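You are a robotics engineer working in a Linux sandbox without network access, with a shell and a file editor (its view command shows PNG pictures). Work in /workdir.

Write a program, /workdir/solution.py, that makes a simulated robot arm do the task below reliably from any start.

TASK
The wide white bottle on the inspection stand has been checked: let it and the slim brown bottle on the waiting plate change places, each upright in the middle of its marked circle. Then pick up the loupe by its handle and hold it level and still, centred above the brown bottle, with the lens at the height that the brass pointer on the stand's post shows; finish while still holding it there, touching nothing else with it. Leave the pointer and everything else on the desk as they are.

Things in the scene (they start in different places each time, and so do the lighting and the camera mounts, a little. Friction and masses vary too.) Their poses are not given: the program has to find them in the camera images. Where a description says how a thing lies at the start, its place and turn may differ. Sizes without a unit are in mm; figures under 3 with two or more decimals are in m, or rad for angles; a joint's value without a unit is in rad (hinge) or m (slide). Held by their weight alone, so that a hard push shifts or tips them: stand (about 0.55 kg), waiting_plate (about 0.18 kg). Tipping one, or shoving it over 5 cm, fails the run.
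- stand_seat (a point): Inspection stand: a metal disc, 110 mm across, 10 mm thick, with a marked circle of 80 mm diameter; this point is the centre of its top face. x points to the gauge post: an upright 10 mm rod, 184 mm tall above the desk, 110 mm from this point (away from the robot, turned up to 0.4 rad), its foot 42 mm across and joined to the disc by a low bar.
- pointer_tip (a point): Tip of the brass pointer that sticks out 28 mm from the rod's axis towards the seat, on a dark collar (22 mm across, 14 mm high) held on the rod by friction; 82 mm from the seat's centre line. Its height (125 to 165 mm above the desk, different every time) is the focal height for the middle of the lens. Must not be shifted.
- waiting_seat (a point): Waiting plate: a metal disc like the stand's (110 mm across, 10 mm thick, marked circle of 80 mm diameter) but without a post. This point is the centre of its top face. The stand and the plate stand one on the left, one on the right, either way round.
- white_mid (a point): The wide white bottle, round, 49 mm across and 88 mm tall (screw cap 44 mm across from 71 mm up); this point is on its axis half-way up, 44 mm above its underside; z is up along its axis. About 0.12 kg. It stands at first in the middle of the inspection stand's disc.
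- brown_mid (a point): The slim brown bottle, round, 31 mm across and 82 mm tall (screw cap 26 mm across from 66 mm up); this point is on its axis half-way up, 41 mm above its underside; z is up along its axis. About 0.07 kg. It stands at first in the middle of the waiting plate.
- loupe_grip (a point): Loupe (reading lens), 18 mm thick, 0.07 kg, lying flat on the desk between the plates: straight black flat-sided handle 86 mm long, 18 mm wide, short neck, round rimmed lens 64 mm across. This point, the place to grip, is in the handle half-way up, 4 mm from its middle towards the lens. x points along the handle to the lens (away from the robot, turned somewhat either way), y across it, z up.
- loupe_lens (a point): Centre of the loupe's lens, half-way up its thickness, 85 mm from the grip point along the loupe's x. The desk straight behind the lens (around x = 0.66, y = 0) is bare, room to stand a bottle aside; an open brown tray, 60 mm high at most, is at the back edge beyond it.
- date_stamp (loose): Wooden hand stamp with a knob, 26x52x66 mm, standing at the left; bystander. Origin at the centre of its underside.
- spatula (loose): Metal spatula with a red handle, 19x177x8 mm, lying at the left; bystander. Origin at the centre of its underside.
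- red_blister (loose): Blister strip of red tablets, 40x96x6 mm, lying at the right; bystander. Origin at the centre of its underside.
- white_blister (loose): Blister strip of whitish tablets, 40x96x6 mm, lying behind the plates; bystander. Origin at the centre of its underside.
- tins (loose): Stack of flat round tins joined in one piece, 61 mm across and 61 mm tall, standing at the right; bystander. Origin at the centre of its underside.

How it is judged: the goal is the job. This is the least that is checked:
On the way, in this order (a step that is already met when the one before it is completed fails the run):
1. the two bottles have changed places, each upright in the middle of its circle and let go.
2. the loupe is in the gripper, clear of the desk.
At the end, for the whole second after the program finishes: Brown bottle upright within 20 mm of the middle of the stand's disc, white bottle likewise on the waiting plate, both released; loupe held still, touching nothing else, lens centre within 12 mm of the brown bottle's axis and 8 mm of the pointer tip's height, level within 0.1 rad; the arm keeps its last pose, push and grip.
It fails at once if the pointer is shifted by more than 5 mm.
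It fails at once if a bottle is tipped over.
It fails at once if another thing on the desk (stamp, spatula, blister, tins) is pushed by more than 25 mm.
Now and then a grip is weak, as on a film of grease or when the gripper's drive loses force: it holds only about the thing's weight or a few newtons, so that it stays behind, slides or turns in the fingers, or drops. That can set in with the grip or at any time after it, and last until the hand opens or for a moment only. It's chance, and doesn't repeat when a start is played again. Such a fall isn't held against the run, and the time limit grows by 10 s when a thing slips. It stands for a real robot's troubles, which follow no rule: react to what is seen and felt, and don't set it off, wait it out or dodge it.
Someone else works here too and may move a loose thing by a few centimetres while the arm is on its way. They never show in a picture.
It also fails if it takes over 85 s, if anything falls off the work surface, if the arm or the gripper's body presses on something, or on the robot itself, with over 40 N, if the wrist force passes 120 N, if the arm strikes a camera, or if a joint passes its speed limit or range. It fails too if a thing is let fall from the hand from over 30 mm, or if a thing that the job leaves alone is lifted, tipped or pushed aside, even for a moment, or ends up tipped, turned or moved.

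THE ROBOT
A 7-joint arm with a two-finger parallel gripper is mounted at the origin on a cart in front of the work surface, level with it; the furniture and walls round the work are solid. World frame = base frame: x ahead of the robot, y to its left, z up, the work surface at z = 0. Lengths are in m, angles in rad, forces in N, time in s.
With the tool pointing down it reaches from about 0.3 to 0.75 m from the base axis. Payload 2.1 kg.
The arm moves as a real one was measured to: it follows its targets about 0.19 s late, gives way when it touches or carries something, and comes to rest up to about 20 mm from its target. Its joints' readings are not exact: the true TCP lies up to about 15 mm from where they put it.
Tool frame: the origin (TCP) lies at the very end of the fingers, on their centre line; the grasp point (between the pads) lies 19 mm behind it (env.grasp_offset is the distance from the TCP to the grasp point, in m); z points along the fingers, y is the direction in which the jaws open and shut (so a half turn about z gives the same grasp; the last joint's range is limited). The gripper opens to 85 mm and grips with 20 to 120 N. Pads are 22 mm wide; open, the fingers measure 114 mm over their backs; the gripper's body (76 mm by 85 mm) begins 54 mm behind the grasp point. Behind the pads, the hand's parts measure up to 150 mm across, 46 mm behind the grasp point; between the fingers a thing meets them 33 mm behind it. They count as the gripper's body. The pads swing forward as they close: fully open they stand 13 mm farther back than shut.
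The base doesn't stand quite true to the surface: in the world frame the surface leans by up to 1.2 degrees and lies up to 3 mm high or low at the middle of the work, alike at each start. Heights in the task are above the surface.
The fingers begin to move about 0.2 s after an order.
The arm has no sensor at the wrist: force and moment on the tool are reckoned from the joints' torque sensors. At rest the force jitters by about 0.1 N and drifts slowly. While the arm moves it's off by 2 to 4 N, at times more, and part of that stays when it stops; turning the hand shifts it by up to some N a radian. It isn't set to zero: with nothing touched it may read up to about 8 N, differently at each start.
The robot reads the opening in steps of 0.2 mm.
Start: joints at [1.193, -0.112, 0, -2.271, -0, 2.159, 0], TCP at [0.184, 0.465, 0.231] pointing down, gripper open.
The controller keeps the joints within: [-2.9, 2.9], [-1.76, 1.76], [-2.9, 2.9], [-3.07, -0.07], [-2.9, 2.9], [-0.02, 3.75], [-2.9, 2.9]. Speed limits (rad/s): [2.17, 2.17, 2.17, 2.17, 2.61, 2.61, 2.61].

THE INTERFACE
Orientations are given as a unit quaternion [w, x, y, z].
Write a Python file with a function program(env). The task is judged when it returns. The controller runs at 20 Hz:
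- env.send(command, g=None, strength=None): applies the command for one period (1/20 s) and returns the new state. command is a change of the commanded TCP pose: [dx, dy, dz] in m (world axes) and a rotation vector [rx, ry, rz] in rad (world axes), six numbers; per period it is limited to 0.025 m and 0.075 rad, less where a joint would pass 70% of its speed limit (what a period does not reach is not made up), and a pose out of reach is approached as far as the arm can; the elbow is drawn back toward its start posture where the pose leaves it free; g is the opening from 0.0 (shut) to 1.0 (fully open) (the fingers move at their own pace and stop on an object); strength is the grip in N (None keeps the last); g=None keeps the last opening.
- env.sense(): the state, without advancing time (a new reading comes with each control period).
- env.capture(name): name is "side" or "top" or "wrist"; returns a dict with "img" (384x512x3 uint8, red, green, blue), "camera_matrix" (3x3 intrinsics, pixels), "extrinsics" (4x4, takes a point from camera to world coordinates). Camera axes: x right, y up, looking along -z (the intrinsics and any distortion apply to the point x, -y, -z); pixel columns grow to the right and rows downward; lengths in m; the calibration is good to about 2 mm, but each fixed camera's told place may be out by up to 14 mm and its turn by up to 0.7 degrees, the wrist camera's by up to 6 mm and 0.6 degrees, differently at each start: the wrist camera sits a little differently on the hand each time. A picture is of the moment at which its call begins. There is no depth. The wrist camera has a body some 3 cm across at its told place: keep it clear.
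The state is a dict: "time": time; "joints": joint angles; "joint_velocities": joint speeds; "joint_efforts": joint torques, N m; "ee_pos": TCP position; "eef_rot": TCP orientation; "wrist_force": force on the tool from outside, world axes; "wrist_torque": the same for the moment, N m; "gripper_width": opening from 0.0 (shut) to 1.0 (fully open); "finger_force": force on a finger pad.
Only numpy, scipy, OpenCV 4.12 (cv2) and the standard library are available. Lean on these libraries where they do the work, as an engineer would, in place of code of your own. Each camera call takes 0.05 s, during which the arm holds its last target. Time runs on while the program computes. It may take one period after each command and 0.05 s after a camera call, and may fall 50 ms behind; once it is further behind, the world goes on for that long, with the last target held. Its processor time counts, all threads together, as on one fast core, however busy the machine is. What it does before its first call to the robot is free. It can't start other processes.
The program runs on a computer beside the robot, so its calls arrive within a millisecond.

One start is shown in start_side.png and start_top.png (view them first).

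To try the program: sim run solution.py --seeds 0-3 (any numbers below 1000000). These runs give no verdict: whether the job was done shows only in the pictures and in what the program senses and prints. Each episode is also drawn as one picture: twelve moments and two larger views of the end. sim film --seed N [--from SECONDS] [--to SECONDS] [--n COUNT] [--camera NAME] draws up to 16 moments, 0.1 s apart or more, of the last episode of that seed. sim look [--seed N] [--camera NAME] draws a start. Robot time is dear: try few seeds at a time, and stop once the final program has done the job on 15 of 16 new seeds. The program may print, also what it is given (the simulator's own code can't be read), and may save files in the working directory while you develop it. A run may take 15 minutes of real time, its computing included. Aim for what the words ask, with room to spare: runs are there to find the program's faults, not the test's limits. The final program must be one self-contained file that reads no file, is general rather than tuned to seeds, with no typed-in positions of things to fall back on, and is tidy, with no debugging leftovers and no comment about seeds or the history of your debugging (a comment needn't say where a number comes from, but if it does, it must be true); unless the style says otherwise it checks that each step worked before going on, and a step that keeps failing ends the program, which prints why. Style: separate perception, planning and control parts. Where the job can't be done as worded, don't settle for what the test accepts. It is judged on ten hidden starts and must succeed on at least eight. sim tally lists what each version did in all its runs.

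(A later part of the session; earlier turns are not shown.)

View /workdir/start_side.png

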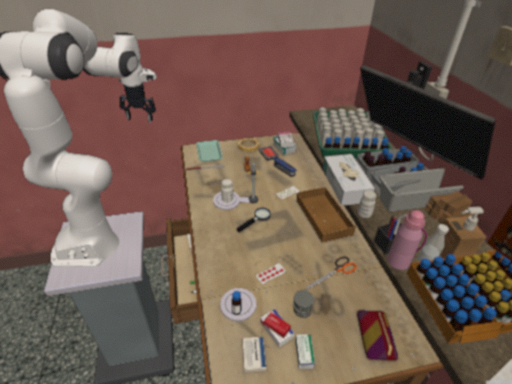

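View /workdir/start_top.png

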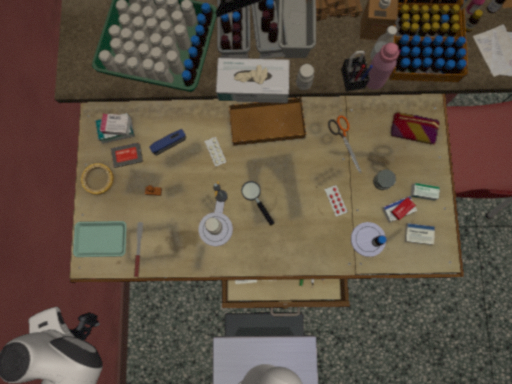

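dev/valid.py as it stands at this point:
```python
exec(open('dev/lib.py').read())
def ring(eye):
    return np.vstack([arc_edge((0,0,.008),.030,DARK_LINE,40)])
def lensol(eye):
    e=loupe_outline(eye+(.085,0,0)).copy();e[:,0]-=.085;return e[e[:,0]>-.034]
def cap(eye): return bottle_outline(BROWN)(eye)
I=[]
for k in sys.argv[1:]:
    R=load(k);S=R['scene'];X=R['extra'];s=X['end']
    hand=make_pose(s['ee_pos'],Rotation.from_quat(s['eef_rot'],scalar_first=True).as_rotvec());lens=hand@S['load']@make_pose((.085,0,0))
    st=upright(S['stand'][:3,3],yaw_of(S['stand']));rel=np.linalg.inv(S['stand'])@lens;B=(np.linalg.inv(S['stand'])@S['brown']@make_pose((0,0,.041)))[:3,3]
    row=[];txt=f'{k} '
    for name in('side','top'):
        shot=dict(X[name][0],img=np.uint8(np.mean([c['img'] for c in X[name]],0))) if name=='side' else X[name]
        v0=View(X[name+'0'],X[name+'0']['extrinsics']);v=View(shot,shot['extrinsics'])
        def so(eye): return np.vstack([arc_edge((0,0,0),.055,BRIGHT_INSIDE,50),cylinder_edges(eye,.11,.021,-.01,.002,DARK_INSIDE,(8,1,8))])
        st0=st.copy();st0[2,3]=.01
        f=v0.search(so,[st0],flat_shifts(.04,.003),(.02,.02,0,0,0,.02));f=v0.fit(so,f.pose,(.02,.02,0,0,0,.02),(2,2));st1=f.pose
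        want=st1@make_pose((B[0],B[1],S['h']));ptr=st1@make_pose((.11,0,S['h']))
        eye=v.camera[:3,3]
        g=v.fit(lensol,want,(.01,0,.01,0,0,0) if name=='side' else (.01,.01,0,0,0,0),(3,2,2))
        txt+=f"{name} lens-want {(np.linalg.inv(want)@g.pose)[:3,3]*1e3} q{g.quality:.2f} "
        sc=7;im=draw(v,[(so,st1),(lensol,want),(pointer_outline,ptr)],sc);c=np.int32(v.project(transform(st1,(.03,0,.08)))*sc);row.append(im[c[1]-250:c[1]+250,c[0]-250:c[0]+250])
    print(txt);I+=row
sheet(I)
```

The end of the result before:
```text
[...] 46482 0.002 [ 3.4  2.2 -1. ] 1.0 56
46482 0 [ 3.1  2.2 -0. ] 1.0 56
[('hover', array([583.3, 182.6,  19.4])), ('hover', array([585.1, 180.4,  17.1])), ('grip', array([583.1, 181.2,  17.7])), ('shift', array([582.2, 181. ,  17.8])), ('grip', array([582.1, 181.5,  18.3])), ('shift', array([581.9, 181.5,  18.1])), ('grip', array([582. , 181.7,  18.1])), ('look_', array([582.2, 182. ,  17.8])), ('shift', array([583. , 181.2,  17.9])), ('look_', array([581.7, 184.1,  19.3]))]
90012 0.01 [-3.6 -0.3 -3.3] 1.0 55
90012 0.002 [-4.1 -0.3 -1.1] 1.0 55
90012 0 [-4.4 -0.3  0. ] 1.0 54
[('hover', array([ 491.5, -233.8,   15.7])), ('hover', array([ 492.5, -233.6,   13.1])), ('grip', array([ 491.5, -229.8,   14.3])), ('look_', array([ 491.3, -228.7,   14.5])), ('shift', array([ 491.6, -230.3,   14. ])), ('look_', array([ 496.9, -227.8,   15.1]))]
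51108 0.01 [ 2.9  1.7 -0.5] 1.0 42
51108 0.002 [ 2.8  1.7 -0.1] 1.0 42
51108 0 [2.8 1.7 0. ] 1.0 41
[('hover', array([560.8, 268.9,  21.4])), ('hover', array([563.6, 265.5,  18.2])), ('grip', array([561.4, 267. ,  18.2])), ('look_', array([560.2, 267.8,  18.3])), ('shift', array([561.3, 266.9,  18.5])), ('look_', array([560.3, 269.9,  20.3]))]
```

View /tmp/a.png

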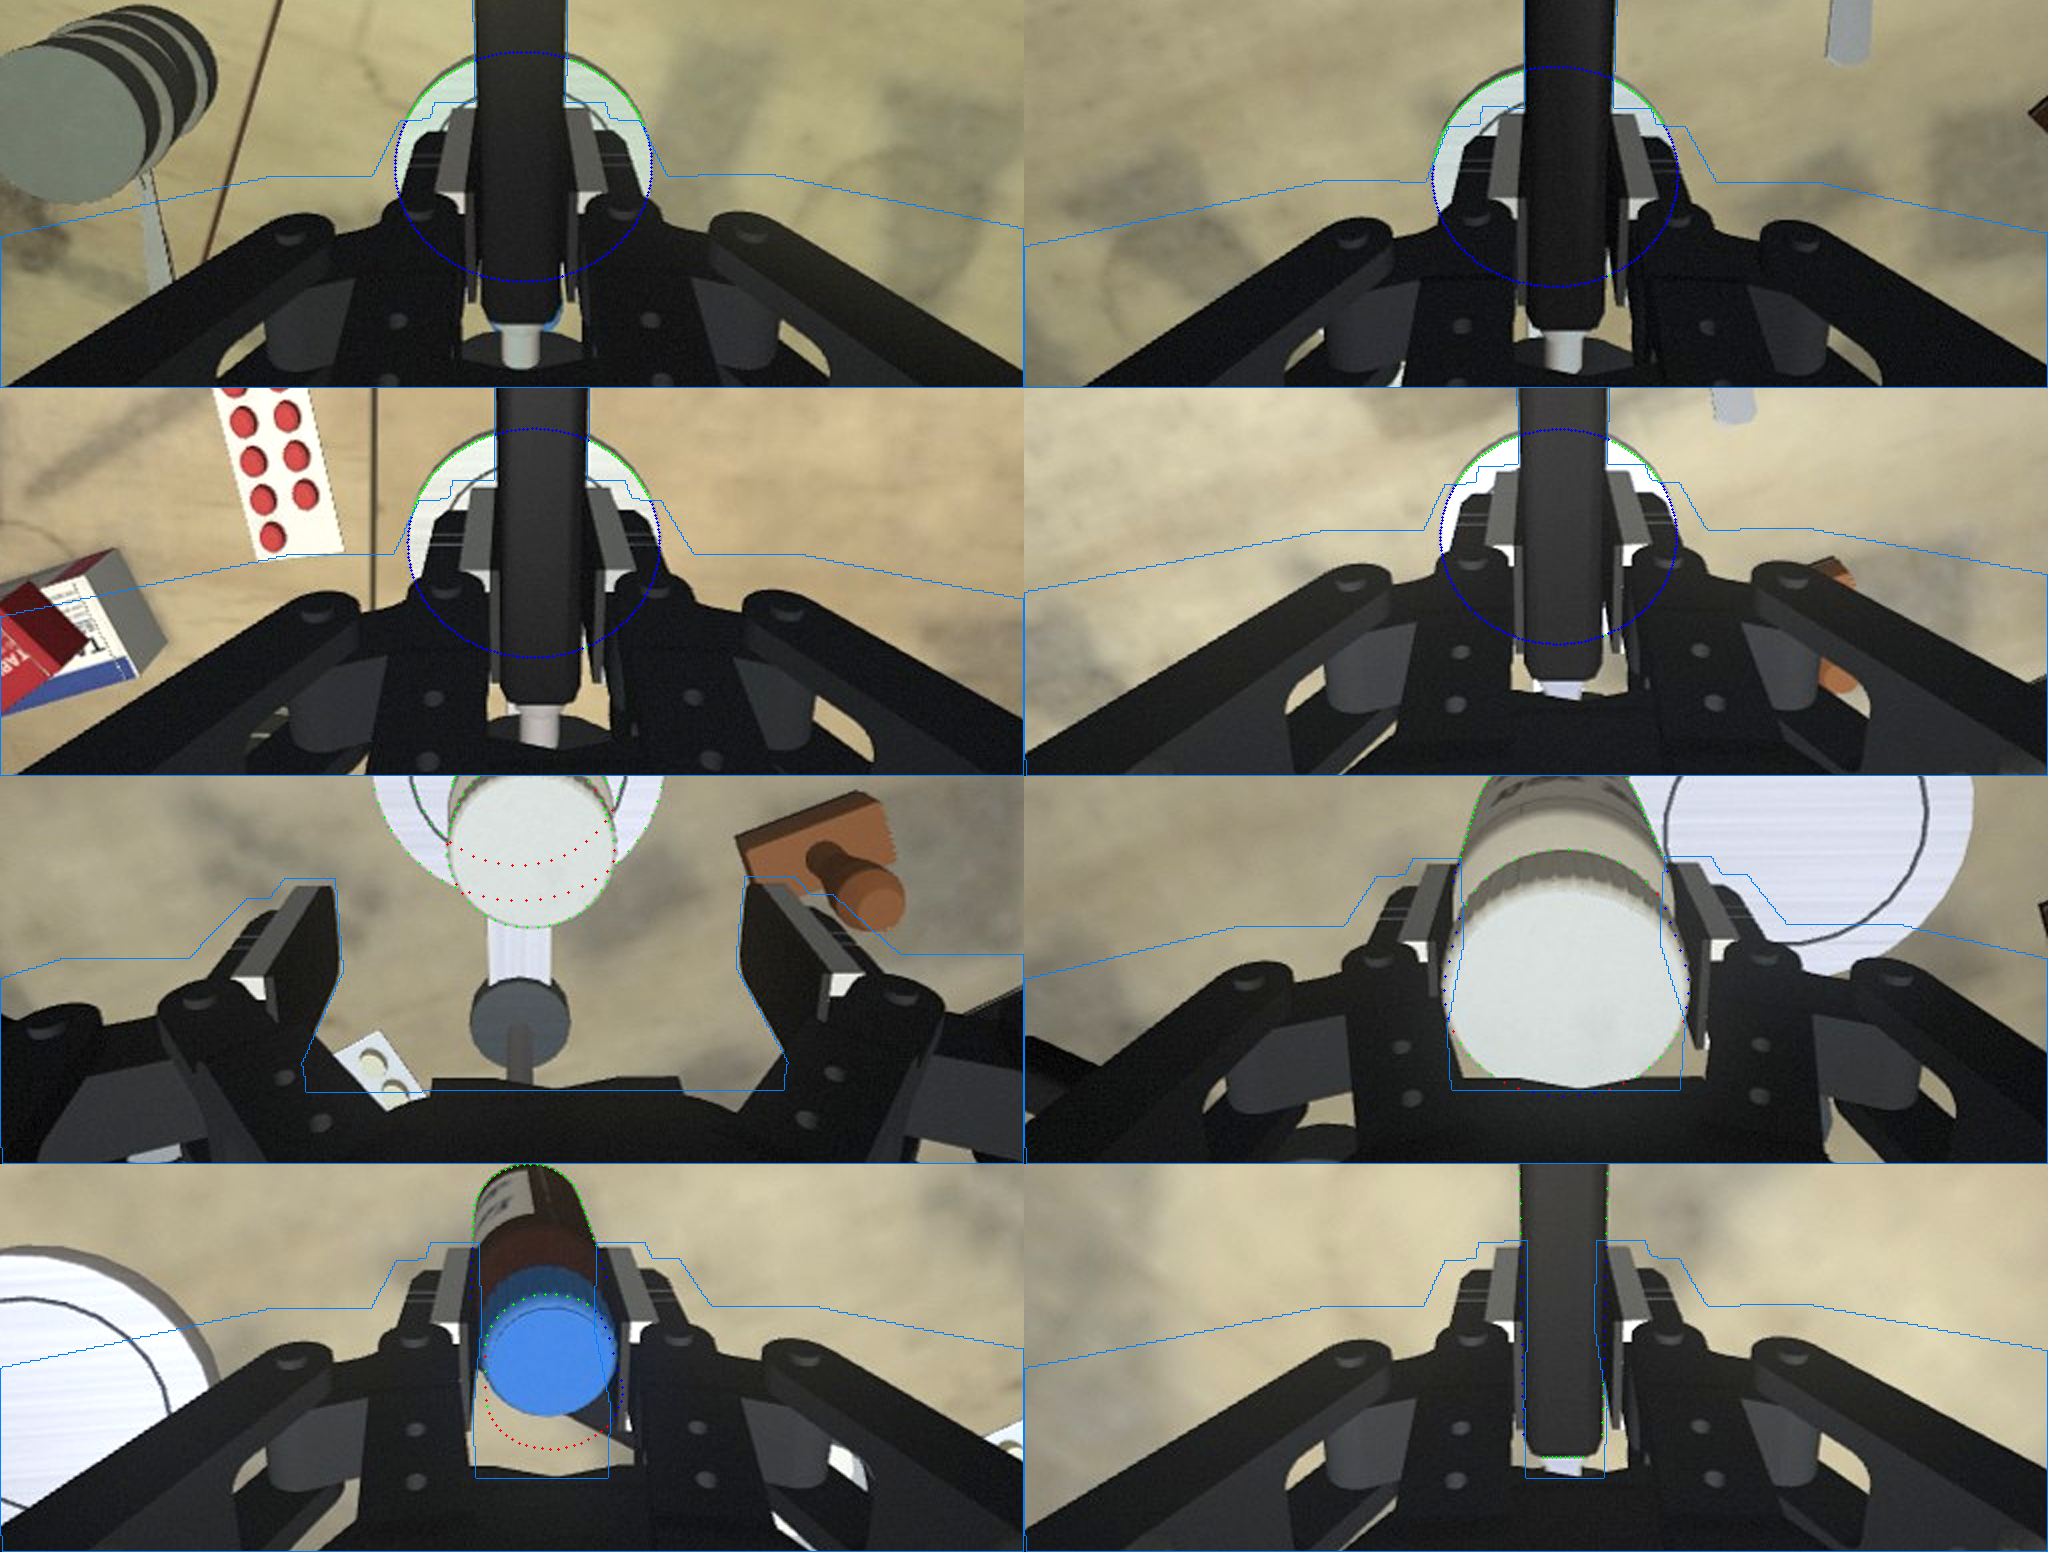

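```bash
cd /workdir; python3 - <<'E'
exec(open('dev/lib.py').read())
R=load(51108);listing(R,19,31.5);steps(R,22,24,2);steps(R,28,30.5,2)
sheet([tile(at(R,t)) for t in(21,22.5,23.2,23.6,24,24.5,28,31)])
E
```

View /tmp/a.png

```text
19.47 hover [ 526.6 -178.7  230.3] disc_o [ 531.4 -174.3   15.7] 1.00 brown  [ 528.2 -184.    15.4] 0.85
20.72 grip [ 523.7 -182.4  118. ] disc_o [ 530.1 -171.9   15.3] 0.94 brown  [ 526.2 -181.4   15.5] 0.70
20.87 watch [ 525.9 -182.3  118.5] brown  [ 526.2 -181.4   15.6] 0.71
20.97 watch [ 526.2 -182.8  118.6] brown  [ 526.1 -181.5   15.6] 0.71
21.07 watch [ 526.5 -183.2  118.7] brown  [ 526.1 -181.5   15.7] 0.71
21.17 watch [ 526.8 -183.   117.6] brown  [ 526.  -181.4   15.9] 0.71
21.27 watch [ 526.6 -181.9  113.5] brown  [ 525.9 -181.3   16.3] 0.80
21.37 watch [ 525.9 -180.5  105.5] brown  [ 525.8 -181.1   16.6] 0.73
21.47 watch [ 525.3 -179.3   94.7] brown  [ 525.7 -180.7   17.2] 0.71
21.57 watch [ 524.9 -178.6   83. ] brown  [ 525.4 -180.4   17.8] 0.67
21.67 watch [ 524.7 -178.3   72. ] brown  [ 525.  -180.    18.5] 0.68
21.77 watch [ 524.5 -178.2   63.3] brown  [ 524.7 -179.7   19.3] 0.66
21.92 watch [ 523.8 -178.1   56.8] brown  [ 523.9 -179.4   21.3] 0.73
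22.02 watch [ 524.2 -177.8   57. ] brown  [ 523.3 -179.2   22.3] 0.66
22.67 shift_bottle [ 527.1 -177.3   61.1] brown  [ 525.  -178.2   22.3] 0.58
22.77 watch_load [ 527.1 -177.1   61.1] brown  [ 525.2 -177.9   22.2] 0.58
22.87 watch_load [ 527.1 -177.    61.1] brown  [ 525.2 -177.7   22.1] 0.60
22.97 watch_load [ 527.2 -177.    61.1] brown  [ 525.3 -177.7   22.1] 0.61
23.07 watch_load [ 527.6 -177.1   62. ] brown  [ 525.8 -177.9   22.9] 0.61
23.17 watch_load [ 529.  -177.5   65.1] brown  [ 527.5 -178.3   25.9] 0.61
23.27 watch_load [ 531.1 -178.    69.5] brown  [ 529.8 -178.9   30.4] 0.64
23.37 watch_load [ 532.6 -178.4   72.9] brown  [ 531.7 -179.3   33.4] 0.67
23.47 watch_load [ 533.3 -178.4   74.5] brown  [ 532.7 -179.3   34.5] 0.64
23.57 watch_load [ 532.5 -177.2   74.2] brown  [ 531.8 -178.    34.3] 0.70
23.67 watch_load [ 530.  -174.1   72.4] brown  [ 529.2 -174.8   32.2] 0.69
23.77 watch_load [ 527.  -169.4   70.5] brown  [ 525.9 -170.    30. ] 0.70
23.87 watch_load [ 524.9 -163.4   69.5] brown  [ 523.7 -163.8   28.9] 0.65
23.97 watch_load [ 522.9 -155.5   69.4] brown  [ 521.6 -155.8   28.7] 0.67
24.07 watch_load [ 520.8 -145.2   69.7] brown  [ 519.3 -145.1   29. ] 0.68
24.17 watch_load [ 518.6 -132.7   70.2] brown  [ 517.  -132.8   29.4] 0.65
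24.27 watch_load [ 516.3 -118.4   70.8] brown  [ 514.6 -118.5   29.8] 0.66
24.37 watch_load [ 514.2 -103.    71.4] brown  [ 512.4 -103.    30.3] 0.67
24.47 watch_load [512.6 -86.6  72. ] brown  [510.7 -86.6  30.8] 0.68
24.57 watch_load [511.8 -69.4  72.6] brown  [509.8 -69.3  31.3] 0.69
24.67 watch_load [512.2 -51.3  73.2] brown  [510.1 -51.2  31.9] 0.69
24.77 watch_load [513.5 -32.5  73.7] brown  [511.5 -32.5  32.3] 0.69
24.87 watch_load [514.4 -13.3  73.8] brown  [512.4 -13.3  32.3] 0.69
24.97 watch_load [514.8   6.2  74.1] brown  [512.7   6.1  32.5] 0.69
25.07 watch_load [515.9  25.6  75.3] brown  [514.   25.4  33.3] 0.67
25.17 watch_load [518.4  44.9  77.8] brown  [516.9  44.7  35.6] 0.67
25.27 watch_load [521.9  64.3  80.2] brown  [520.7  64.2  38.1] 0.71
25.37 watch_load [525.7  83.7  81.5] brown  [524.8  83.5  39.2] 0.66
25.47 watch_load [529.6 103.   81.8] brown  [529.  102.8  39.1] 0.66
25.57 watch_load [532.9 121.8  81.3] brown  [532.5 121.7  38.6] 0.69
25.67 watch_load [535.6 140.   80.8] brown  [535.2 139.9  37.9] 0.69
25.77 watch_load [538.1 157.4  80.6] brown  [537.7 157.3  37.4] 0.69
25.87 watch_load [540.2 174.   80.6] brown  [539.8 174.   37.3] 0.67
25.97 watch_load [542.1 189.5  80.7] brown  [541.8 189.5  37.3] 0.65
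26.07 watch_load [543.8 204.   80.8] brown  [543.4 204.   37.2] 0.65
26.17 watch_load [545.2 217.1  80.8] brown  [544.9 217.1  37.2] 0.65
26.27 watch_load [546.5 228.9  80.7] brown  [546.1 228.9  37. ] 0.68
26.37 watch_load [547.6 239.2  80.6] brown  [547.3 239.2  36.6] 0.69
26.47 watch_load [548.5 248.1  80.4] brown  [548.3 248.2  36.1] 0.68
26.57 watch_load [549.3 255.4  80.2] brown  [549.1 255.5  35.9] 0.72
26.67 watch_load [550.  261.2  80.1] brown  [549.6 261.3  36.1] 0.71
26.77 watch_load [550.5 265.2  79.9] brown  [550.1 265.4  35.9] 0.70
26.87 watch_load [551.1 267.3  79.7] brown  [550.7 267.3  35.6] 0.67
26.97 watch_load [552.6 267.8  79.5] brown  [552.2 267.6  35.4] 0.70
27.07 watch_load [555.1 267.6  79.2] brown  [554.7 267.1  34.8] 0.74
27.17 watch_load [557.7 267.6  78.4] brown  [557.3 266.9  33.9] 0.75
27.27 watch_load [559.6 267.7  77.4] brown  [559.3 266.8  32.7] 0.75
27.37 watch_load [560.3 267.5  76.3] brown  [560.1 266.6  31.5] 0.76
27.42 look_past_load [560.3 267.3  75.9] disc_o [560.2 267.8  18.3] 0.89
27.52 watch_load [560.4 267.1  75.8] brown  [560.1 266.1  31. ] 0.76
27.62 watch_load [560.3 267.2  75.7] brown  [560.  266.1  31. ] 0.75
27.72 watch_load [560.3 267.2  75.6] brown  [560.  266.2  30.9] 0.75
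27.82 watch_load [559.9 267.3  74.8] brown  [559.6 266.2  30. ] 0.70
27.92 watch_load [558.8 267.3  72.5] brown  [558.2 266.1  28.2] 0.72
28.02 watch_load [557.5 267.2  69.7] brown  [556.8 265.8  25.2] 0.67
28.12 watch_load [556.8 266.8  67.8] brown  [556.  265.4  23.4] 0.71
28.22 watch_load [556.8 266.3  67.3] brown  [556.  264.8  22.8] 0.67
28.32 watch_load [557.2 265.7  67.3] brown  [556.4 264.3  22.8] 0.67
28.42 watch_load [557.6 265.4  67.5] brown  [556.8 263.9  23. ] 0.67
28.52 watch_load [558.2 265.6  67.7] brown  [557.5 264.2  23.3] 0.69
28.62 watch_load [558.8 266.3  68. ] brown  [558.3 264.9  23.6] 0.69
28.72 watch_load [559.4 267.1  68.2] brown  [559.  265.8  23.7] 0.68
28.82 watch_load [559.6 267.6  68.2] brown  [559.3 266.3  23.6] 0.65
31.02 shift_bottle [565.3 271.4 128.8] disc_o [561.3 266.9  18.5] 0.91 brown  [563.9 265.5  18. ] 0.94
22.12 [ 525.2 -177.4   58.5] [-0.9  0.9  1.3  1.4 -0.3 -0.4] [2.1 1.3 8.8] [-3.1  4.8 -1.2] 66.9 0.0
22.22 [ 525.8 -177.3   59.3] [-0.4  1.   2.1  1.6 -2.1 -0.4] [2.1 1.3 8.8] [-2.6  5.7 -1.1] 66.9 0.0
22.32 [ 526.  -177.3   59.7] [-0.2  1.1  2.4  2.4 -2.9 -0.6] [2.1 1.3 8.8] [-3.2  6.5 -1.1] 54.0 0.0
22.42 [ 526.  -177.2   59.6] [-0.2  1.2  2.4  3.3 -3.2 -0.9] [2.1 1.3 8.8] [-3.3  6.3 -1.2] 39.0 0.0
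22.52 [ 526.6 -177.3   60.4] [ 0.5  1.1  3.2  3.7 -5.2 -1.2] [2.1 1.3 8.8] [-2.2  4.3 -1.7] 26.6 68.9
22.62 [ 527.  -177.3   61.1] [ 0.9  1.1  3.9  4.3 -6.7 -1.5] [2.1 1.3 8.8] [-3.9  4.1 -3.3] 26.6 68.8
22.82 [ 527.1 -177.    61.1] [ 0.7  1.1 -0.9  4.5 -5.1 -1.2] [1.6 0.5 7.9] [-2.9  4.9 -2.3] 26.6 68.8
23.02 [ 527.6 -177.2   62. ] [  0.6   0.2 -10.9   1.8  -2.6  -0.7] [1.5 0.3 7.9] [-3.3  4.9 -2.1] 26.6 68.8
23.22 [ 531.  -178.    69.5] [  4.   -1.   -4.5  -1.3 -15.3  -0.7] [-2.4  1.2  7.9] [-3.1  4.7 -0.6] 26.6 68.8
23.42 [ 533.3 -178.4   74.5] [  7.5  -6.6   0.4  -2.8 -24.1  -0.8] [-7.8  1.2  5.1] [-4.6  4.  -2.7] 26.6 68.8
23.62 [ 530.  -174.1   72.4] [  7.1 -14.4  -1.7   1.6 -16.8   3.8] [-7.8  1.2  5.2] [-3.3  3.7 -3.7] 26.6 68.8
23.82 [ 524.8 -163.4   69.5] [  5.7 -22.2  -4.7   9.9  -5.5  14.7] [-7.8  1.2  5.2] [-3.3  3.5 -0.7] 26.6 68.9
28.07 [556.8 266.8  67.8] [-2.4 -1.   1.7 -6.6  9.6  1.3] [2.7 1.1 4.4] [-4.   4.5 -2.6] 26.6 68.9
28.27 [557.1 265.7  67.3] [-2.1 -2.1  1.2 -8.3  9.6  0.1] [3.8 2.8 4. ] [-2.2  4.  -3.7] 26.6 68.9
28.47 [558.2 265.6  67.7] [-1.1 -2.1  1.6 -8.1  6.7 -0.2] [4.  4.2 2.8] [-3.   3.5 -2.1] 26.6 68.9
28.67 [559.3 267.1  68.2] [ 0.1 -0.6  2.1 -5.9  1.   1.4] [3.4 3.9 1.3] [-4.8  4.5 -0.7] 26.6 68.9
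28.87 [559.7 267.6  67.7] [ 0.5 -0.2  3.1 -5.5 -0.9  2.1] [2.9 3.8 0.1] [-4.9  3.9 -2. ] 26.6 68.9
28.97 [559.9 267.2  66.8] [ 0.7 -0.5  5.2 -5.7 -1.   1.5] [2.6 4.1 0.1] [-5.7  6.  -1.4] 26.6 68.9
29.07 [560.3 267.   64.8] [ 1.  -0.7  6.2 -4.7 -1.4 -0.1] [2.1 4.4 0.1] [-2.5  7.7 -2.2] 26.6 68.9
29.17 [561.  267.2  63.1] [ 1.8 -0.5  7.5 -2.6 -3.2 -2.3] [1.2 4.5 0.1] [-3.7  3.5  1.4] 26.6 69.1
29.27 [561.4 267.6  63.1] [ 2.2 -0.2 10.4 -1.4 -4.6 -3.5] [0.3 4.4 0.1] [-4.4  3.5  1.2] 26.6 69.3
29.37 [561.5 267.8  63. ] [ 2.3  0.1 13.4 -1.3 -5.3 -4. ] [-0.4  4.2  0.1] [-4.5  2.7  3.4] 26.6 69.5
29.47 [561.6 268.   63. ] [ 2.3  0.2  1.  -1.2 -5.7 -4.8] [-0.4  4.2  0.1] [-5.3  3.4  4.4] 26.6 69.7
29.57 [561.5 268.2  63.1] [ 2.3  0.4  1.1 -0.  -5.3 -6.7] [-0.4  4.2  0.1] [-5.4  2.5  1.1] 26.6 69.4
29.67 [561.3 268.3  62.8] [ 2.1  0.5  0.8  0.5 -4.4 -8.5] [-0.4  4.2  0.1] [-4.9  2.3 -3.1] 32.5 0.0
29.77 [560.7 268.9  62.2] [ 1.5  1.1  0.2  0.8 -3.3 -9.1] [-0.4  4.2  0.1] [-4.7  3.3 -2.4] 47.2 0.0
29.87 [560.4 269.6  62.1] [ 1.2  1.8  0.1  1.  -3.  -9.4] [-0.4  4.2  0.1] [-3.   3.7 -1.4] 61.9 0.0
29.97 [560.2 269.8  62.1] [  1.    2.    0.1   0.9  -2.9 -10.1] [-0.4  4.2  0.1] [-3.4  2.7 -1.9] 66.9 0.0
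30.07 [560.2 269.8  62.1] [  1.    2.   -0.8   0.7  -2.9 -10.9] [-0.5  3.9  0.2] [-3.4  3.4 -1.7] 66.9 0.0
30.17 [560.2 269.7  62. ] [  1.    1.9  -7.3   0.6  -2.8 -11.8] [-0.8  3.4  0.2] [-3.6  4.  -1.6] 66.9 0.0
30.27 [560.3 269.6  62.1] [  1.1   1.9 -18.9   0.8  -2.8 -12.9] [-1.   3.1  0.2] [-2.4  4.8 -2.3] 66.9 0.0
30.37 [561.2 270.   64.3] [  2.    2.2 -31.4   2.8  -5.9 -13.2] [-1.   3.1  0.2] [-2.1  4.9 -4.2] 66.9 0.0
30.47 [563.3 270.8  72.1] [  4.1   3.  -38.5   6.3 -12.1 -12.9] [-1.   3.1  0.2] [-3.3  5.6 -4.6] 66.9 0.0
```

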